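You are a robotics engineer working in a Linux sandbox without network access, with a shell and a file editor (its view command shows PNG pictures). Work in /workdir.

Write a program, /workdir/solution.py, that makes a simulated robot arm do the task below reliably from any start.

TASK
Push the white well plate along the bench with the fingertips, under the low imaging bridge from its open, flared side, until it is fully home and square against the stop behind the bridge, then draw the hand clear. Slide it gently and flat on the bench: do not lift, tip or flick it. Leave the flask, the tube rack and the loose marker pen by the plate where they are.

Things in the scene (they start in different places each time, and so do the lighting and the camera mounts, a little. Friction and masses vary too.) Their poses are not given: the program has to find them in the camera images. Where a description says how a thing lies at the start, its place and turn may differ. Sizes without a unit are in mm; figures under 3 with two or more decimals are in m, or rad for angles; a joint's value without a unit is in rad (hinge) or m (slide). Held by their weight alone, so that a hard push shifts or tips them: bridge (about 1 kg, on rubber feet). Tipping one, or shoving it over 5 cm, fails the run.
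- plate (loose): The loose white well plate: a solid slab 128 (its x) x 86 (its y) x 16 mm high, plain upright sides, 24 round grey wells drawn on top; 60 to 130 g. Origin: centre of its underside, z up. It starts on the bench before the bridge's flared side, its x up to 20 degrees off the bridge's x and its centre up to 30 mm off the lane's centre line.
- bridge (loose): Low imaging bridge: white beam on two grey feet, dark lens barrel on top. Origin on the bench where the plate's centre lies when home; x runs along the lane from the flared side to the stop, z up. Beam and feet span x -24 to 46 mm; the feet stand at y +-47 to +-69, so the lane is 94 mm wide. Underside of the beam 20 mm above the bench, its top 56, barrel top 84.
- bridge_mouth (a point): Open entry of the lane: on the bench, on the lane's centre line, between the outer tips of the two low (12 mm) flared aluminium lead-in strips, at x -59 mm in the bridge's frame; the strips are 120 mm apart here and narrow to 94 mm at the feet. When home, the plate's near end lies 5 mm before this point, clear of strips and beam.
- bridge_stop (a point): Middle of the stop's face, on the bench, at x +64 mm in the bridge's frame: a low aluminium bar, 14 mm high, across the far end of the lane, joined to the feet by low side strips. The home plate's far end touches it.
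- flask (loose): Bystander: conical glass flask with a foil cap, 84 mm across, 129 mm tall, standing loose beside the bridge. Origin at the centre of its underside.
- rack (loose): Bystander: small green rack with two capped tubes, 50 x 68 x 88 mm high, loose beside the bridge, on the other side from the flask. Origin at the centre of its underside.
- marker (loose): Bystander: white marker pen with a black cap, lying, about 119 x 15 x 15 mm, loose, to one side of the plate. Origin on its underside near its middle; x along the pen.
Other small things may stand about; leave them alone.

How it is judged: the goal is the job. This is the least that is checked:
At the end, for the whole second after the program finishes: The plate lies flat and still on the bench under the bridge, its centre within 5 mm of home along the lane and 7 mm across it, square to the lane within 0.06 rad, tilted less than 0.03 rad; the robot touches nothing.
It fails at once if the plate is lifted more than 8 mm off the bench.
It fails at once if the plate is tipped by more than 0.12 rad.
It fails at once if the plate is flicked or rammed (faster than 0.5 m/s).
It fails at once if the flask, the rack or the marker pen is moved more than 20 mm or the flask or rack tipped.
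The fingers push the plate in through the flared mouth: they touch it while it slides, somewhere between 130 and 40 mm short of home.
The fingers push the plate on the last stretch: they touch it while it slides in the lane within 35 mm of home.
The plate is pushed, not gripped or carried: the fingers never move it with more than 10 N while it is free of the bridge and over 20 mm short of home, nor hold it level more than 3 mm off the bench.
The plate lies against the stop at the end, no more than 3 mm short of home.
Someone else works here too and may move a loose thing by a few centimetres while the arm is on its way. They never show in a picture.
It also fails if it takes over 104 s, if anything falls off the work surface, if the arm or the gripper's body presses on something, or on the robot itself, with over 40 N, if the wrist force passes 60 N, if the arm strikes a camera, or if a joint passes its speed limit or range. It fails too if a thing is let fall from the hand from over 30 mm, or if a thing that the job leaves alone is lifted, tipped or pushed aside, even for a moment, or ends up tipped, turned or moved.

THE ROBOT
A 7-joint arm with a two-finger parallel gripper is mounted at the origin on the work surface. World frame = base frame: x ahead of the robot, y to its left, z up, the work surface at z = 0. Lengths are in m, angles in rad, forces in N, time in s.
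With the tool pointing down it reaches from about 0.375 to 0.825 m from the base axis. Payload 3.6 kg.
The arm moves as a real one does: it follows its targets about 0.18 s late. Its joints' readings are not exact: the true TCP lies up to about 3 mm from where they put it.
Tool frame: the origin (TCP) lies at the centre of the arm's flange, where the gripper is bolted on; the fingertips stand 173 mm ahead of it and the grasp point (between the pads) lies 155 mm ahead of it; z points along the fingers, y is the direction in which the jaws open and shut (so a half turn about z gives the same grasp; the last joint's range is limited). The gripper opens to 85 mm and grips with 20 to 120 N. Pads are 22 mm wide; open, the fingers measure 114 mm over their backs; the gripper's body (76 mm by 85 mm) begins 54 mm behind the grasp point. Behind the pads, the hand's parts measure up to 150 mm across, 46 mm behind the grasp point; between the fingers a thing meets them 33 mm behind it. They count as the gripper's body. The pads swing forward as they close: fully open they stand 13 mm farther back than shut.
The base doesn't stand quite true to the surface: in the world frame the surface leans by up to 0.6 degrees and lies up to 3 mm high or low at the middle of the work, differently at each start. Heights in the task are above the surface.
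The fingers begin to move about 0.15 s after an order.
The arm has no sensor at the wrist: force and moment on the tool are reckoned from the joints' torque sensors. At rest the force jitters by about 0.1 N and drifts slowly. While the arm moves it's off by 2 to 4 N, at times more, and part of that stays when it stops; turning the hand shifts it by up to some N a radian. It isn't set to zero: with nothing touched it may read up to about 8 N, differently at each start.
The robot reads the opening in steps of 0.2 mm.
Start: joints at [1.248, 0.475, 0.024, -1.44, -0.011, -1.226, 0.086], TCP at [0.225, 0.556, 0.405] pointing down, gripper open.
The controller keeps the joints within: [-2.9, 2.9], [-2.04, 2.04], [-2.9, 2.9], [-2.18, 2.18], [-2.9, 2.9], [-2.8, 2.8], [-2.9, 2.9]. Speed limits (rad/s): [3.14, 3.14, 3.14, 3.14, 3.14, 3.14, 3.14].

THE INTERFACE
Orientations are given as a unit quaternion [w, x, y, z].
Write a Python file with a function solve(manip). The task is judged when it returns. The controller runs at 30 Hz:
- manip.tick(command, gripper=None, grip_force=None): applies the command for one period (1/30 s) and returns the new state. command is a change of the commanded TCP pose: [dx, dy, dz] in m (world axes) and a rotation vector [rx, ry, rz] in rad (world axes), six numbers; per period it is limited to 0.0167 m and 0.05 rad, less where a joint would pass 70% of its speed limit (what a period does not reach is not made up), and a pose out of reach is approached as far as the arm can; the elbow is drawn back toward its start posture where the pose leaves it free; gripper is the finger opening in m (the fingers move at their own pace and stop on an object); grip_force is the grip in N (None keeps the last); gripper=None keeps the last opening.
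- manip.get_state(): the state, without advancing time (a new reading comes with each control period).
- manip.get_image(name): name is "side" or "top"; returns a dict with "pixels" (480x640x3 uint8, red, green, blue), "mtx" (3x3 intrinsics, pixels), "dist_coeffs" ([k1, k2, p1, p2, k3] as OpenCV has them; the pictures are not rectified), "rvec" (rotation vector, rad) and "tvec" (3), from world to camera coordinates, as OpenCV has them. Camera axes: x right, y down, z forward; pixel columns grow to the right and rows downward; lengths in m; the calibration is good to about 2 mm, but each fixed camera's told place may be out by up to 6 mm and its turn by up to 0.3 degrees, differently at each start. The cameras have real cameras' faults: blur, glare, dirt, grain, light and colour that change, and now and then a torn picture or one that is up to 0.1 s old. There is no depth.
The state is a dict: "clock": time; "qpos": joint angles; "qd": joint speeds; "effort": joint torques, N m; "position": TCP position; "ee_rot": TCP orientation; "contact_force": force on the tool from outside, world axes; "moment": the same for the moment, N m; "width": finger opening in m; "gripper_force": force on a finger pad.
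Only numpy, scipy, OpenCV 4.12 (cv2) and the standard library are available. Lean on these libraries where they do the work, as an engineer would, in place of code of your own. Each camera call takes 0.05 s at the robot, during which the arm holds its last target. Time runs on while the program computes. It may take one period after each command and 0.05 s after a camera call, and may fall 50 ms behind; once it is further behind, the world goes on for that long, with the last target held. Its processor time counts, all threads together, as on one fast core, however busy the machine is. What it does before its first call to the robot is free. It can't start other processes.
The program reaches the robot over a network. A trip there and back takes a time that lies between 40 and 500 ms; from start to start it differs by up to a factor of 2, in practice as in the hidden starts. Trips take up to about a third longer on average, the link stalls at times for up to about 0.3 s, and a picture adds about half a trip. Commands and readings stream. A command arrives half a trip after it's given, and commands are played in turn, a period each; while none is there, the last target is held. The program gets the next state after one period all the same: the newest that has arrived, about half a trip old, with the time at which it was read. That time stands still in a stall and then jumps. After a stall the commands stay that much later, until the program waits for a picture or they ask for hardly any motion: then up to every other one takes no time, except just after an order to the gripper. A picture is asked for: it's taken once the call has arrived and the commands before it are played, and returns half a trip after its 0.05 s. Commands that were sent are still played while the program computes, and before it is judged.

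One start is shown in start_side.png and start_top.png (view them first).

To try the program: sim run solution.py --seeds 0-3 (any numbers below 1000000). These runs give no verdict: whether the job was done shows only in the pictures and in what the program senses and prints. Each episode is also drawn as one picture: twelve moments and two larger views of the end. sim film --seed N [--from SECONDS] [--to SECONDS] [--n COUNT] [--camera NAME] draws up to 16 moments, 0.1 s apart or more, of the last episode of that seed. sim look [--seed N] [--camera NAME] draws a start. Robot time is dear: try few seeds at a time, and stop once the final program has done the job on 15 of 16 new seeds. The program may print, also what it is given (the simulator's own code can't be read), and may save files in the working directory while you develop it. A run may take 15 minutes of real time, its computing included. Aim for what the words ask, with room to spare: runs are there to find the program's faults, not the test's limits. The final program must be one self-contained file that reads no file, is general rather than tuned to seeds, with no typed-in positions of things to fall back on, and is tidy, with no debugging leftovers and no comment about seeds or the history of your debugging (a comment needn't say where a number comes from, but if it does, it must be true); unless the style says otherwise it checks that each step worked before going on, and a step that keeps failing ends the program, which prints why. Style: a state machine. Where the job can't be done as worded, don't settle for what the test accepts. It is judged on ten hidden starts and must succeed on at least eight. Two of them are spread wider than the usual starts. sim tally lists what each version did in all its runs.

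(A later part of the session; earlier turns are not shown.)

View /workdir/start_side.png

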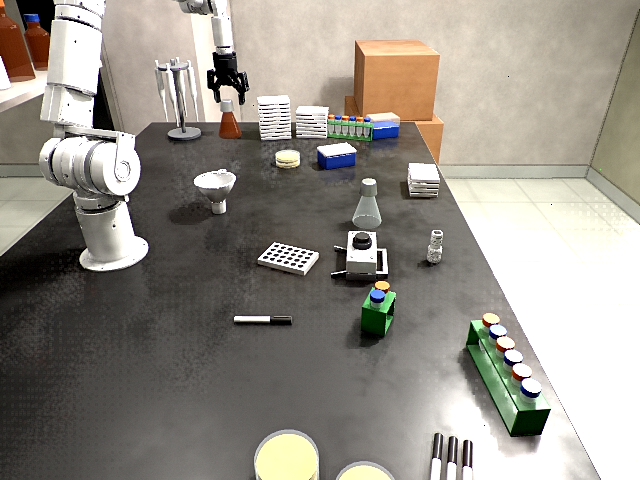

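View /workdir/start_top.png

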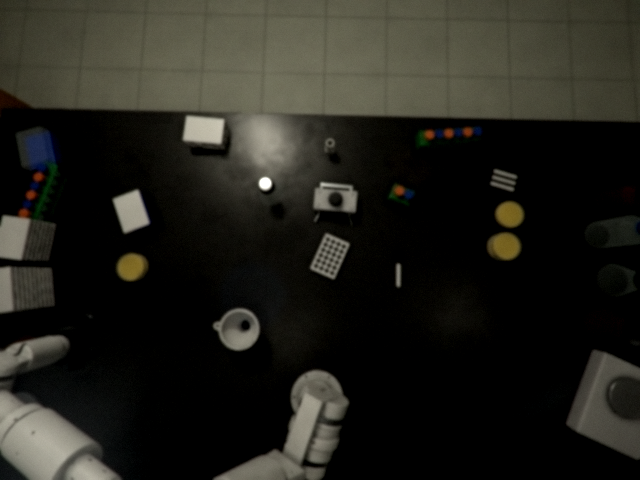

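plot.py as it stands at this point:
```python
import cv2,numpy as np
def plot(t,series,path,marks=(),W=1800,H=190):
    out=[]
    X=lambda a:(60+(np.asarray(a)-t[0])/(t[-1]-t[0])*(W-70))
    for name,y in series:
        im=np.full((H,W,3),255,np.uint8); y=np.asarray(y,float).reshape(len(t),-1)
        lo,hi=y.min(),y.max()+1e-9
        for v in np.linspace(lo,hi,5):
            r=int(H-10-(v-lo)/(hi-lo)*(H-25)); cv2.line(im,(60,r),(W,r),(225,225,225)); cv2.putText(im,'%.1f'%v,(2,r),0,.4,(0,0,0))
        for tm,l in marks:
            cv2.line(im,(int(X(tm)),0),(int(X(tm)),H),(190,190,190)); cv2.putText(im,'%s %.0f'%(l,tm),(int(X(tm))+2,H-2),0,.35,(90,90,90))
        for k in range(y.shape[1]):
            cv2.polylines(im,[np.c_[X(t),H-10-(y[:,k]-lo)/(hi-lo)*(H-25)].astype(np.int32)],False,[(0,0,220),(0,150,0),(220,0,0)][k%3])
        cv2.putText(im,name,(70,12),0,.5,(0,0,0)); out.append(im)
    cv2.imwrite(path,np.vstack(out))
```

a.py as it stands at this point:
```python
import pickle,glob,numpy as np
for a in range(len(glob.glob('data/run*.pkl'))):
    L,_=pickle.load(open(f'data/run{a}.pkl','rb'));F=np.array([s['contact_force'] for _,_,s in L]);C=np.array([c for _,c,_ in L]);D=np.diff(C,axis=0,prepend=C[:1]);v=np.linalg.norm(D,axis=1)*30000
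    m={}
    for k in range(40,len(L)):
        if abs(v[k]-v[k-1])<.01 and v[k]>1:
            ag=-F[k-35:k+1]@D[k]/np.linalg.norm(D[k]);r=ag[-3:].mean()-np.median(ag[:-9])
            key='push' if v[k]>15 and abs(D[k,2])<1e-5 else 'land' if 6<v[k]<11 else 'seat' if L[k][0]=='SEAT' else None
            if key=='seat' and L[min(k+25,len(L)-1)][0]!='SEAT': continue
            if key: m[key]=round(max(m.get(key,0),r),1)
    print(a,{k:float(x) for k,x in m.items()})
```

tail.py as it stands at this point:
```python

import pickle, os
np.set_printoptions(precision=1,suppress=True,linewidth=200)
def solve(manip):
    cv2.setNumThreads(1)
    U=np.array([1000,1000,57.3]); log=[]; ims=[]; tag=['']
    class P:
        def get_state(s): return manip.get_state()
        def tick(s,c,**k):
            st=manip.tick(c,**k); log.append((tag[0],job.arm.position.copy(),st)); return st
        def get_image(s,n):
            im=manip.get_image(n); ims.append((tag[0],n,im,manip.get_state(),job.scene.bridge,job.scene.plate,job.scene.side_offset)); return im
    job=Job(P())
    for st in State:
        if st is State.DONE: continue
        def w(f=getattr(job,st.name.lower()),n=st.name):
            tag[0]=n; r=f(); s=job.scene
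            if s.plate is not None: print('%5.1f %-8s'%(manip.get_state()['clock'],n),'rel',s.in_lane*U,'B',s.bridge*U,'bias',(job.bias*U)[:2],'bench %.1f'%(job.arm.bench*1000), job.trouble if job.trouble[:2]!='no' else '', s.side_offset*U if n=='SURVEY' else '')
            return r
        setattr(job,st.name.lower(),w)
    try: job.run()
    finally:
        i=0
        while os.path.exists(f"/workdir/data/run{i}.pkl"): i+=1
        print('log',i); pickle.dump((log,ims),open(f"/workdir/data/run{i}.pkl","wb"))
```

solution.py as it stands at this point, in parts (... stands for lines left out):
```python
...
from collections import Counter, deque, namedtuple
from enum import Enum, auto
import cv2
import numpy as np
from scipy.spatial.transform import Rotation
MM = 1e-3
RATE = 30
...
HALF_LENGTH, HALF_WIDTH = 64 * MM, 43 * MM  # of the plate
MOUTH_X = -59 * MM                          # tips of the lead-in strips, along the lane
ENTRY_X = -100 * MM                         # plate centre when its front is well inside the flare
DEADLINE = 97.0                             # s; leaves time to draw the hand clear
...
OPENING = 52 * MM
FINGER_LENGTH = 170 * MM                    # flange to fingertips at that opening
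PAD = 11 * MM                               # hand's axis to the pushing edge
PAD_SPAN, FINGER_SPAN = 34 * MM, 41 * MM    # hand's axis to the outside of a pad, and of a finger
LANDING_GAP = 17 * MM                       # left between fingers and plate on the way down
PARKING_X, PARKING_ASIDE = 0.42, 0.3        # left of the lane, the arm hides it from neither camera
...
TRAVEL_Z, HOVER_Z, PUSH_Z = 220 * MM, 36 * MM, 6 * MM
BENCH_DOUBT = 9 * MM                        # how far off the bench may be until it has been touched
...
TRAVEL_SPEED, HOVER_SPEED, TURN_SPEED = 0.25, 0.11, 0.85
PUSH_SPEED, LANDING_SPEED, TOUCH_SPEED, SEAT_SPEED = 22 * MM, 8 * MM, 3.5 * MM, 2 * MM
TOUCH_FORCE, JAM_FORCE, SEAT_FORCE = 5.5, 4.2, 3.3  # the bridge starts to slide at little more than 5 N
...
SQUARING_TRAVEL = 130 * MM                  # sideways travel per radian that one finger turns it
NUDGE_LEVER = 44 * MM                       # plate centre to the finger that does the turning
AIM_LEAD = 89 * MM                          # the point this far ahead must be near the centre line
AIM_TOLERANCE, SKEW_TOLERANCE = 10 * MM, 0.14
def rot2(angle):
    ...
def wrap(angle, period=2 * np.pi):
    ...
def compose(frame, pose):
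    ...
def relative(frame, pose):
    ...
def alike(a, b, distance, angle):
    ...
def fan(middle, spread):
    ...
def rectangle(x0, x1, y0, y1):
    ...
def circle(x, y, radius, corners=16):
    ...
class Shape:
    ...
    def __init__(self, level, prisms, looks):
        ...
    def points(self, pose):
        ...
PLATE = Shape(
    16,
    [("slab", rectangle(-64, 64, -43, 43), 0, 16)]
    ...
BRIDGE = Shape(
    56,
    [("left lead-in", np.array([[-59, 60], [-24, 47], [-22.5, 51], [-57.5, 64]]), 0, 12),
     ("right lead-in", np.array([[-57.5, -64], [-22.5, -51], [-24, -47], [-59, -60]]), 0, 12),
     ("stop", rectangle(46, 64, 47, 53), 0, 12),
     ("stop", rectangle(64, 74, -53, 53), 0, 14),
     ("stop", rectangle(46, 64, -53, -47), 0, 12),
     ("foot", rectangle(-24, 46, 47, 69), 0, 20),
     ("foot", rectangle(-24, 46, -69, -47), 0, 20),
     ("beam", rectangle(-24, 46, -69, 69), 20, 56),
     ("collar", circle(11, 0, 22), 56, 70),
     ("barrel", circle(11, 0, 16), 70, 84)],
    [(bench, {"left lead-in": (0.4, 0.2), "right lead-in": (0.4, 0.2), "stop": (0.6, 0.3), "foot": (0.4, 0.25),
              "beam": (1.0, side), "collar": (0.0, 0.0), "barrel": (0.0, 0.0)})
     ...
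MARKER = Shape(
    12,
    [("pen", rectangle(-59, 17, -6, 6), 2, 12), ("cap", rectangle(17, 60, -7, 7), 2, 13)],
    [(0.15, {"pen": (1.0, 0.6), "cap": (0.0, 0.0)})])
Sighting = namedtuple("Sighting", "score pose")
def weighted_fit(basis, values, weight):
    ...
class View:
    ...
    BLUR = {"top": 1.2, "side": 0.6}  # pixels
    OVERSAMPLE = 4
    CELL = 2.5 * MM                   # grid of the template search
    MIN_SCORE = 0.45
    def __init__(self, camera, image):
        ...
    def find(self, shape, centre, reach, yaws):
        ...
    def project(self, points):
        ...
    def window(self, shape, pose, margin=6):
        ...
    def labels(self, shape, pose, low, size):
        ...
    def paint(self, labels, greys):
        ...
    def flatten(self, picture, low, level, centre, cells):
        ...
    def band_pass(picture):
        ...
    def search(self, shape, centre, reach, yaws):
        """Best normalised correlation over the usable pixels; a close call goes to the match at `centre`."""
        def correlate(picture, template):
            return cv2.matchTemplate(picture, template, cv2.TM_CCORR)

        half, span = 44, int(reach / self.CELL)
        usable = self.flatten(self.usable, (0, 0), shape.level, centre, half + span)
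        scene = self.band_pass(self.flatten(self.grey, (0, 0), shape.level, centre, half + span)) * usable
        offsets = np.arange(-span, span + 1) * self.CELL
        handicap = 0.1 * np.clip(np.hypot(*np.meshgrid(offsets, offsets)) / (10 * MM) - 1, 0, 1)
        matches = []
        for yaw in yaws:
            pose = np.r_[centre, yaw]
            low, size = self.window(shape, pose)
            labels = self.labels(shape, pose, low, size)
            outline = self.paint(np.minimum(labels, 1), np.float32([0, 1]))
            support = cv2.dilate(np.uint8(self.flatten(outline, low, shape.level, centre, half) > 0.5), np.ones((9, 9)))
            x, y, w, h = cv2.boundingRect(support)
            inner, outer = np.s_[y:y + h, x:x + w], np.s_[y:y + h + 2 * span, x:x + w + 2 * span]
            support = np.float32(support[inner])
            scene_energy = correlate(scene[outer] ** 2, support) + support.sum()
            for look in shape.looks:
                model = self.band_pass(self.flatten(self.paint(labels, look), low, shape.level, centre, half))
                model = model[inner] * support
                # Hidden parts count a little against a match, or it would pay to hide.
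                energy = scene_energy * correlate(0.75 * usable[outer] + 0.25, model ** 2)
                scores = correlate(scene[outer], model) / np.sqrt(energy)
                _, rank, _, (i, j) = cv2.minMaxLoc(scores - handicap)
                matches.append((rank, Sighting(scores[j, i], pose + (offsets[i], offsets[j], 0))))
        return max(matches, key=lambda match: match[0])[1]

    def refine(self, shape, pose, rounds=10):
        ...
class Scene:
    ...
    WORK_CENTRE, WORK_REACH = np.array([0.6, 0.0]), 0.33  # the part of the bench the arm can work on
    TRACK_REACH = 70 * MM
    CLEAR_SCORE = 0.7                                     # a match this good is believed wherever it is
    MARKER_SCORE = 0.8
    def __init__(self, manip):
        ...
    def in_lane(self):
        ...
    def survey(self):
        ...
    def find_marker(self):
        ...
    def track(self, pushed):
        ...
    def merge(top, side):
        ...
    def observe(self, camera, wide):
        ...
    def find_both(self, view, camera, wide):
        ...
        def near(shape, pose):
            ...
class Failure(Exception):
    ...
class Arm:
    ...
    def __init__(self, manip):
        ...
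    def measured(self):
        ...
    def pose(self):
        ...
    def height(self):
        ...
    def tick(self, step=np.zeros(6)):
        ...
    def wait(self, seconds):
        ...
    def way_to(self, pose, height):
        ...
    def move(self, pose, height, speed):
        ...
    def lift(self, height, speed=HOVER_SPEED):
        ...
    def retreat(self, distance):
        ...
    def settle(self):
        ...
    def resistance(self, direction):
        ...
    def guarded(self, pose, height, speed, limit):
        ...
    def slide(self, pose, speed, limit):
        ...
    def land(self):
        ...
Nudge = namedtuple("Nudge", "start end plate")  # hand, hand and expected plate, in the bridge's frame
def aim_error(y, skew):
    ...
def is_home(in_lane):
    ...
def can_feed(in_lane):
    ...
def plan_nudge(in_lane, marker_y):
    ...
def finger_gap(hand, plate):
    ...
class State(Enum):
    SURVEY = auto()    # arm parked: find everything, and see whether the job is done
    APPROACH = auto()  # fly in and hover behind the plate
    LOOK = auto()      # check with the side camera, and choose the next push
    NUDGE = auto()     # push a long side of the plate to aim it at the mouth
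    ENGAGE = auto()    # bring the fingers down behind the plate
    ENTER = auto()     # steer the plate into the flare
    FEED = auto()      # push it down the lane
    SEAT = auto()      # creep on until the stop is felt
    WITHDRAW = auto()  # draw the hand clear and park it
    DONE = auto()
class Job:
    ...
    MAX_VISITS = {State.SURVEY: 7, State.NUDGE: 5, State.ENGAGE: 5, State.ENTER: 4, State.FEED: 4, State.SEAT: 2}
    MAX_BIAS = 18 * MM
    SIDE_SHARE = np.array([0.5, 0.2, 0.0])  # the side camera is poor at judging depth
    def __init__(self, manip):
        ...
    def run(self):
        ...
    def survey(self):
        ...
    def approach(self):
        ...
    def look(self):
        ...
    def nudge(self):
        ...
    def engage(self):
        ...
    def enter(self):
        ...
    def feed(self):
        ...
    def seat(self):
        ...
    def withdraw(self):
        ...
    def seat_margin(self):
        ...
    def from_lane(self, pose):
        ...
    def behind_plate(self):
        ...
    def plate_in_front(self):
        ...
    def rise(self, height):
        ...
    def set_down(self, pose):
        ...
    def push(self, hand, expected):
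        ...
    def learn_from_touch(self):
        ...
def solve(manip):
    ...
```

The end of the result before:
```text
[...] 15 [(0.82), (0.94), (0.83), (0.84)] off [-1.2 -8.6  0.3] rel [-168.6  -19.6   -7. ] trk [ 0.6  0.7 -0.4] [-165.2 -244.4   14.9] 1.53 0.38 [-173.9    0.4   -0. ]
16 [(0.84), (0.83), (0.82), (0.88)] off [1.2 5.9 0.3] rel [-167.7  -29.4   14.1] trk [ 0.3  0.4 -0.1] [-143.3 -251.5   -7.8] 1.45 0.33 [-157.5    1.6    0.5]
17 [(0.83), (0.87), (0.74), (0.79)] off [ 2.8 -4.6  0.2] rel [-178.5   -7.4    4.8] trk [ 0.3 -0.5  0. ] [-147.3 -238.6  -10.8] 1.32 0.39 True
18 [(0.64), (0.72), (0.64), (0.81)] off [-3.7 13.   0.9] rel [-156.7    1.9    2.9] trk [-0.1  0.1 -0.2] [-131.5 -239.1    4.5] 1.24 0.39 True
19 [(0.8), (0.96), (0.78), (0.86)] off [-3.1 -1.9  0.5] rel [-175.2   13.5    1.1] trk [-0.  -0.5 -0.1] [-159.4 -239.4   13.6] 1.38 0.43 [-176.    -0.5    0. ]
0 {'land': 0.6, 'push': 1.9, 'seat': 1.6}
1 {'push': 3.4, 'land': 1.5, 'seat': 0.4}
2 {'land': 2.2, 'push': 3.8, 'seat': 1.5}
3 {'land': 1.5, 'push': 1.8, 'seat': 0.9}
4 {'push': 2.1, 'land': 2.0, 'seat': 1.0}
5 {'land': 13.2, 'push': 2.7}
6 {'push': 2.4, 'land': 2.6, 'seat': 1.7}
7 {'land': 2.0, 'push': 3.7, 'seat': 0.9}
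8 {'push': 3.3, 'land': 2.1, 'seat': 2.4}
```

```bash
cd /workdir; sed -i 's/handicap = 0.1 \*/handicap = 0.06 */; s/maxlen=36/maxlen=2 * RATE/' solution.py; sed -i "s/job.trouble\[:2\]!='no'/job.trouble!='none'/" tail.py; cat solution.py tail.py > dev.py; for s in 3 5 9-12; do sim run dev.py --seeds $s | grep -v -E "APPROACH|ENTER|FEED|drawn|printed"; done
```

```text
seed 3: ran (50.22 s, 2.89 s of it while the program computed)
  peaks (forces smoothed over 0.04 s; joint_speed as a share of its limit): {'wrist_N': 14.97, 'joint_speed': 0.36}
      2.5 SURVEY   rel [-181.4   -5.2  -13.3] B [629.1  -6.3   2.7] bias [ 0.6 -1.7] bench 0.0  [ 1.2 -8.3  0.2]
      7.7 LOOK     rel [-180.3   -5.9  -13.1] B [629.1  -6.3   2.7] bias [ 0.6 -1.7] bench 0.0  
     21.9 NUDGE    rel [-186.2   12.1   -5.2] B [629.1  -6.3   2.7] bias [ 0.6 -1.7] bench -2.4  
     22.8 LOOK     rel [-185.6    7.5   -6.6] B [629.1  -6.3   2.7] bias [0.3 3.9] bench -2.4  
     25.9 ENGAGE   rel [-185.6    7.5   -6.6] B [629.1  -6.3   2.7] bias [0.3 3.9] bench -2.4  
     26.8 LOOK     rel [-185.6    7.5   -6.7] B [629.1  -6.3   2.7] bias [0.3 3.9] bench -2.4  
     33.1 LOOK     rel [-96.5   1.    0.4] B [629.1  -6.3   2.7] bias [-3.   3.7] bench -2.4  
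     43.6 SEAT     rel [0. 0. 0.] B [629.1  -6.3   2.7] bias [-3.   3.7] bench -2.4  
     47.1 WITHDRAW rel [0. 0. 0.] B [629.1  -6.3   2.7] bias [-3.   3.7] bench -2.4  
     48.8 SURVEY   rel [ 1.4  0.6 -0.6] B [629.3  -6.1   2.7] bias [-3.   3.7] bench -2.4  [ 1.2 -8.3  0.2]
    Plate home: +1.4 mm along the lane, +0.6 mm across, -0.011 rad.
    log 9
1 run
seed 5: ran (47.65 s, 3.09 s of it while the program computed)
  peaks (forces smoothed over 0.04 s; joint_speed as a share of its limit): {'wrist_N': 21.66, 'joint_speed': 0.43}
      2.9 SURVEY   rel [-183.7   -6.8  -18.3] B [613.6 176.1  -7.6] bias [-1.1  1.2] bench 0.0  [-2.2  5.9  0.9]
      8.0 LOOK     rel [-183.7   -6.8  -18.3] B [613.6 176.1  -7.6] bias [-1.1  1.2] bench 0.0  
     21.8 NUDGE    rel [-191.9   18.2   -7.3] B [613.6 176.1  -7.6] bias [-1.1  1.2] bench 0.8  
     22.8 LOOK     rel [-190.6   14.2   -7.1] B [613.6 176.1  -7.6] bias [-0.6  4.6] bench 0.8  
     25.4 ENGAGE   rel [-190.6   14.2   -7.1] B [613.6 176.1  -7.6] bias [-0.6  4.6] bench 0.8  
     26.4 LOOK     rel [-190.6   14.2   -7.1] B [613.6 176.1  -7.6] bias [-0.6  4.6] bench 0.8  
     33.0 LOOK     rel [-100.1    7.7   -2.2] B [613.6 176.1  -7.6] bias [1.1 4.3] bench 0.8  
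     40.7 SEAT     rel [0. 0. 0.] B [613.6 176.1  -7.6] bias [1.1 4.3] bench 0.8  
     44.0 WITHDRAW rel [0. 0. 0.] B [613.6 176.1  -7.6] bias [1.1 4.3] bench 0.8  
     46.2 SURVEY   rel [-1.9 -2.1 -1. ] B [614.2 174.4  -7.2] bias [1.1 4.3] bench 0.8  [-2.2  5.9  0.9]
    Plate home: -1.9 mm along the lane, -2.1 mm across, -0.018 rad.
    log 10
1 run
seed 9: ran (48.78 s, 3.26 s of it while the program computed)
  peaks (forces smoothed over 0.04 s; joint_speed as a share of its limit): {'wrist_N': 16.81, 'joint_speed': 0.5}
      2.6 SURVEY   rel [-163.7   24.8   16.5] B [591.2 -84.8   9.2] bias [-5.9 -0.4] bench 0.0  [-11.7  -1.9   0.2]
      9.5 LOOK     rel [-162.9   24.9   16.6] B [591.2 -84.8   9.2] bias [-5.9 -0.4] bench 0.0  
     21.2 NUDGE    rel [-173.4   -7.1    2.5] B [591.2 -84.8   9.2] bias [-5.9 -0.4] bench 1.1  
     22.0 LOOK     rel [-176.1   -6.7    2. ] B [591.2 -84.8   9.2] bias [-5.8 -0.4] bench 1.1  
     26.7 ENGAGE   rel [-176.1   -6.7    2. ] B [591.2 -84.8   9.2] bias [-5.8 -0.4] bench 1.1  
     27.6 LOOK     rel [-176.1   -6.7    2. ] B [591.2 -84.8   9.2] bias [-5.8 -0.4] bench 1.1  
     33.0 LOOK     rel [-97.7  -1.1  -0.9] B [591.2 -84.8   9.2] bias [-7.6 -0.7] bench 1.1  
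     42.0 SEAT     rel [0. 0. 0.] B [591.2 -84.8   9.2] bias [-7.6 -0.7] bench 1.1  
     45.5 WITHDRAW rel [0. 0. 0.] B [591.2 -84.8   9.2] bias [-7.6 -0.7] bench 1.1  
     47.3 SURVEY   rel [-0.7 -1.7 -0.4] B [591.4 -84.7   9.5] bias [-7.6 -0.7] bench 1.1  [-11.7  -1.9   0.2]
    Plate home: -0.7 mm along the lane, -1.7 mm across, -0.007 rad.
    log 11
seed 10: ran (53.48 s, 3.11 s of it while the program computed)
  peaks (forces smoothed over 0.04 s; joint_speed as a share of its limit): {'wrist_N': 20.34, 'joint_speed': 0.35}
      3.2 SURVEY   rel [-171.   -20.6   13.6] B [636.  -52.5 -12.4] bias [-1.   2.9] bench 0.0  [-2.  14.6  0.1]
     10.1 LOOK     rel [-171.2  -20.1   13.5] B [636.  -52.5 -12.4] bias [-1.   2.9] bench 0.0  
     22.5 NUDGE    rel [-162.6    5.9    2.1] B [636.  -52.5 -12.4] bias [-1.   2.9] bench 2.6  
     23.7 LOOK     rel [-160.8    6.8   -0. ] B [636.  -52.5 -12.4] bias [-1.5  0.6] bench 2.6  
     26.6 ENGAGE   rel [-160.8    6.8   -0. ] B [636.  -52.5 -12.4] bias [-1.5  0.6] bench 2.6  
     27.7 LOOK     rel [-160.8    6.8   -0. ] B [636.  -52.5 -12.4] bias [-1.5  0.6] bench 2.6  
     32.9 LOOK     rel [-100.6   -1.6   -0.8] B [636.  -52.5 -12.4] bias [-0.5  0.3] bench 2.6  
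     46.4 SEAT     rel [0. 0. 0.] B [636.  -52.5 -12.4] bias [-0.5  0.3] bench 2.6 the stop was not felt 
     49.7 WITHDRAW rel [0. 0. 0.] B [636.  -52.5 -12.4] bias [-0.5  0.3] bench 2.6 the stop was not felt 
     52.0 SURVEY   rel [-0.9 -0.2  0.8] B [647.3 -55.3 -13. ] bias [-0.5  0.3] bench 2.6 the stop was not felt [-2.  14.6  0.1]
    Plate home: -0.9 mm along the lane, -0.2 mm across, +0.015 rad.
    log 14
seed 11: ran (50.95 s, 3.88 s of it while the program computed)
  peaks (forces smoothed over 0.04 s; joint_speed as a share of its limit): {'wrist_N': 20.71, 'joint_speed': 0.51}
      3.6 SURVEY   rel [-180.8   24.2  -14.6] B [626.7 -34.4 -16.4] bias [3.7 0.4] bench 0.0  [7.4 2.2 0.5]
      8.7 LOOK     rel [-180.8   24.   -14.9] B [626.7 -34.4 -16.4] bias [3.7 0.4] bench 0.0  
     21.4 NUDGE    rel [-170.9   -6.    -1.7] B [626.7 -34.4 -16.4] bias [3.7 0.4] bench -2.4  
     22.4 LOOK     rel [-168.4   -4.4   -0.6] B [626.7 -34.4 -16.4] bias [ 3.5 -0.2] bench -2.4  
     27.5 ENGAGE   rel [-168.4   -4.4   -0.6] B [626.7 -34.4 -16.4] bias [ 3.5 -0.2] bench -2.4  
     28.5 LOOK     rel [-168.4   -4.5   -0.4] B [626.7 -34.4 -16.4] bias [ 3.5 -0.2] bench -2.4  
     34.0 LOOK     rel [-103.    -0.2   -0.3] B [626.7 -34.4 -16.4] bias [ 6.5 -1.1] bench -2.4  
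     43.5 SEAT     rel [0. 0. 0.] B [626.7 -34.4 -16.4] bias [ 6.5 -1.1] bench -2.4  
     47.0 WITHDRAW rel [0. 0. 0.] B [626.7 -34.4 -16.4] bias [ 6.5 -1.1] bench -2.4  
     49.6 SURVEY   rel [ 0.5 -0.4  0.3] B [627.3 -33.8 -16.9] bias [ 6.5 -1.1] bench -2.4  [7.4 2.2 0.5]
    Plate home: +0.5 mm along the lane, -0.4 mm across, +0.005 rad.
    log 12
seed 12: ran (51.88 s, 3.51 s of it while the program computed)
  peaks (forces smoothed over 0.04 s; joint_speed as a share of its limit): {'wrist_N': 21.01, 'joint_speed': 0.48}
      3.0 SURVEY   rel [-175.2  -19.4  -15.2] B [580.5 192.1 -11.3] bias [-5.3  0.1] bench 0.0  [-10.6   0.3   0.7]
      8.2 LOOK     rel [-174.5  -20.2  -15.1] B [580.5 192.1 -11.3] bias [-5.3  0.1] bench 0.0  
     22.2 NUDGE    rel [-183.8    7.8   -2.8] B [580.5 192.1 -11.3] bias [-5.3  0.1] bench 0.4  
     23.2 LOOK     rel [-185.2    8.8   -2.7] B [580.5 192.1 -11.3] bias [-5.5 -0.9] bench 0.4  
     26.4 ENGAGE   rel [-185.2    8.8   -2.7] B [580.5 192.1 -11.3] bias [-5.5 -0.9] bench 0.4  
     27.4 LOOK     rel [-185.2    8.9   -2.9] B [580.5 192.1 -11.3] bias [-5.5 -0.9] bench 0.4  
     34.6 LOOK     rel [-101.2    2.8   -0.4] B [580.5 192.1 -11.3] bias [-4.  -1.2] bench 0.4  
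     44.7 SEAT     rel [0. 0. 0.] B [580.5 192.1 -11.3] bias [-4.  -1.2] bench 0.4  
     48.3 WITHDRAW rel [0. 0. 0.] B [580.5 192.1 -11.3] bias [-4.  -1.2] bench 0.4  
     50.5 SURVEY   rel [-0.3 -1.7  0.6] B [578.7 192.6 -12. ] bias [-4.  -1.2] bench 0.4  [-10.6   0.3   0.7]
    Plate home: -0.3 mm along the lane, -1.7 mm across, +0.011 rad.
    log 13
4 run
```

```bash
cd /workdir; cat > seat.py <<'E'
import pickle,numpy as np,sys,cv2
from plot import plot
o=[]
for i in sys.argv[1:]:
    L,ims=pickle.load(open(f'data/run{i}.pkl','rb'))
    k=[j for j in range(len(L)) if L[j][0]=='SEAT']; 
    if not k: continue
    L=L[k[0]-45:k[-1]+25]
    t=np.arange(len(L))/30
    yaw=ims[-1][4][2];R=np.array([[np.cos(yaw),np.sin(yaw),0],[-np.sin(yaw),np.cos(yaw),0],[0,0,1]])
    F=np.array([s['contact_force'] for _,_,s in L])@R.T;P=np.array([s['position'] for _,_,s in L])*1000@R.T;C=np.array([c for _,c,s in L])*1000@R.T
    M=np.array([s['moment'] for _,_,s in L])@R.T
    mk=[(t[k],L[k][0]) for k in range(len(L)) if k==0 or L[k][0]!=L[k-1][0]]
    plot(t,[('F lane '+i,F-np.median(F[:90],0)),('M/0.17',(M-np.median(M[:90],0))/.17)],'z.png',mk,H=190,W=640);o.append(cv2.imread('z.png'))
while len(o)%3:o.append(o[0]*0)
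cv2.imwrite('z.png',np.vstack([np.hstack(o[i:i+3]) for i in range(0,len(o),3)]))
E
python3 seat.py 14 9 10 11 12 13 0 4 6
```

View /workdir/z.png

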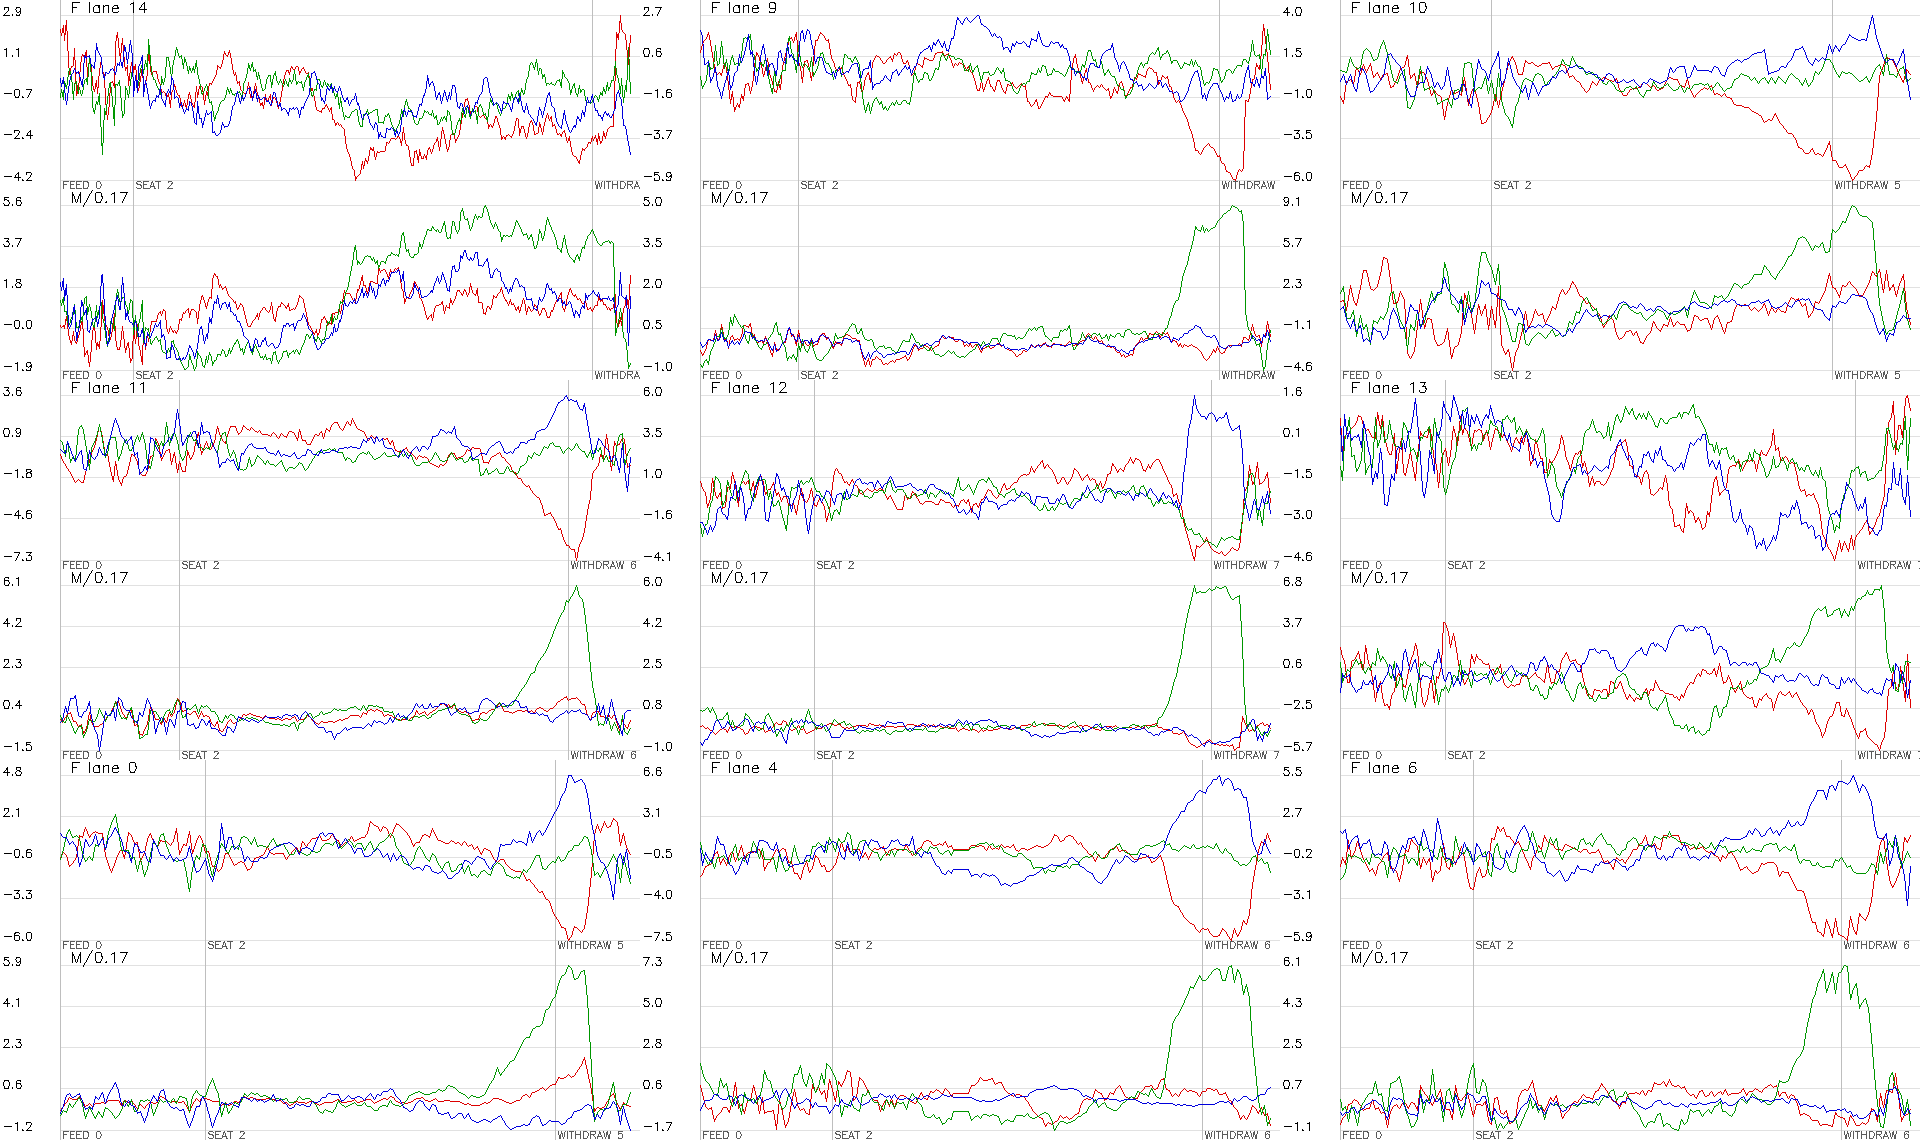

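```bash
cd /workdir; cat > a.py <<'E'
import pickle,glob,numpy as np
np.set_printoptions(precision=1,suppress=True,linewidth=200)
runs=[pickle.load(open(f'data/run{a}.pkl','rb'))[0] for a in range(len(glob.glob('data/run*.pkl'))) if a not in(5,8)]
for w in (0,.5,.7,.85,1):
  out=[]
  for L in runs:
    F=np.array([s['contact_force'] for _,_,s in L]);M=np.array([s['moment'] for _,_,s in L]);F[:,:2]=(1-w)*F[:,:2]+w*np.c_[-M[:,1],M[:,0]]/.17
    C=np.array([c for _,c,_ in L]);D=np.diff(C,axis=0,prepend=C[:1]);v=np.linalg.norm(D,axis=1)*30000
    def r(k,d): ag=-F[k-59:k+1]@d/np.linalg.norm(d);return ag[-3:].mean()-np.median(ag[:-9])
    push=max(r(k,D[k]) for k in range(60,len(L)) if abs(v[k]-v[k-1])<.01 and v[k]>15 and abs(D[k,2])<1e-5)
    ks=[k for k in range(len(L)) if L[k][0]=='SEAT'];d=D[ks[1]];rs=np.array([r(k,d) for k in ks+list(range(ks[-1],ks[-1]+8))])
    out.append((push,rs[:max(10,min(rs.argmax()-50,90))].max(),rs.max()))
  o=np.array(out);print(w,'push noise',o[:,0],'\n seat noise',o[:,1],'\n signal',o[:,2])
E
python3 a.py
```

```text
0 push noise [2.3 3.  3.  1.9 2.  2.4 3.6 2.5 2.5 2.5 3.1 2.  2.1] 
 seat noise [1.5 0.2 1.3 0.6 1.2 1.6 0.4 1.5 2.  1.4 1.4 1.5 1.2] 
 signal [5.9 6.8 4.4 5.7 6.9 5.4 6.9 4.5 4.1 6.  4.9 3.3 3.4]
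0.5 push noise [1.3 3.  1.3 1.9 1.9 2.  1.8 1.9 3.4 1.3 1.1 0.7 0.9] 
 seat noise [1.1 0.3 0.4 1.5 1.3 1.3 0.5 1.  3.  0.8 0.5 0.2 0.3] 
 signal [5.6 7.  5.  5.7 7.  5.7 5.7 4.4 5.  5.8 5.3 4.2 4. ]
0.7 push noise [1.  3.  0.7 1.9 2.  1.8 1.1 1.6 3.8 0.9 0.8 1.6 1.2] 
 seat noise [1.  0.3 0.1 1.6 1.4 1.3 0.5 0.9 3.5 0.6 0.4 0.4 0.4] 
 signal [5.5 7.  5.4 5.7 7.1 5.7 5.2 4.5 5.4 5.6 5.6 4.8 4.2]
0.85 push noise [0.9 3.  0.6 1.9 2.1 1.7 0.8 1.4 4.1 0.8 0.7 2.3 1.6] 
 seat noise [0.9 0.3 0.3 1.9 1.5 1.2 0.4 0.8 3.7 0.7 0.3 0.6 0.5] 
 signal [5.4 7.  5.7 5.7 7.2 5.8 4.9 4.5 5.7 5.5 5.7 5.3 4.3]
1 push noise [1.  3.  0.7 1.9 2.1 1.5 0.6 1.3 4.4 0.9 0.7 3.  2.4] 
 seat noise [0.9 0.3 0.5 2.1 1.5 1.2 0.5 0.7 4.  0.9 0.3 0.8 0.5] 
 signal [5.3 7.  6.  5.7 7.2 5.9 4.5 4.5 6.  5.4 5.8 5.9 4.4]
```

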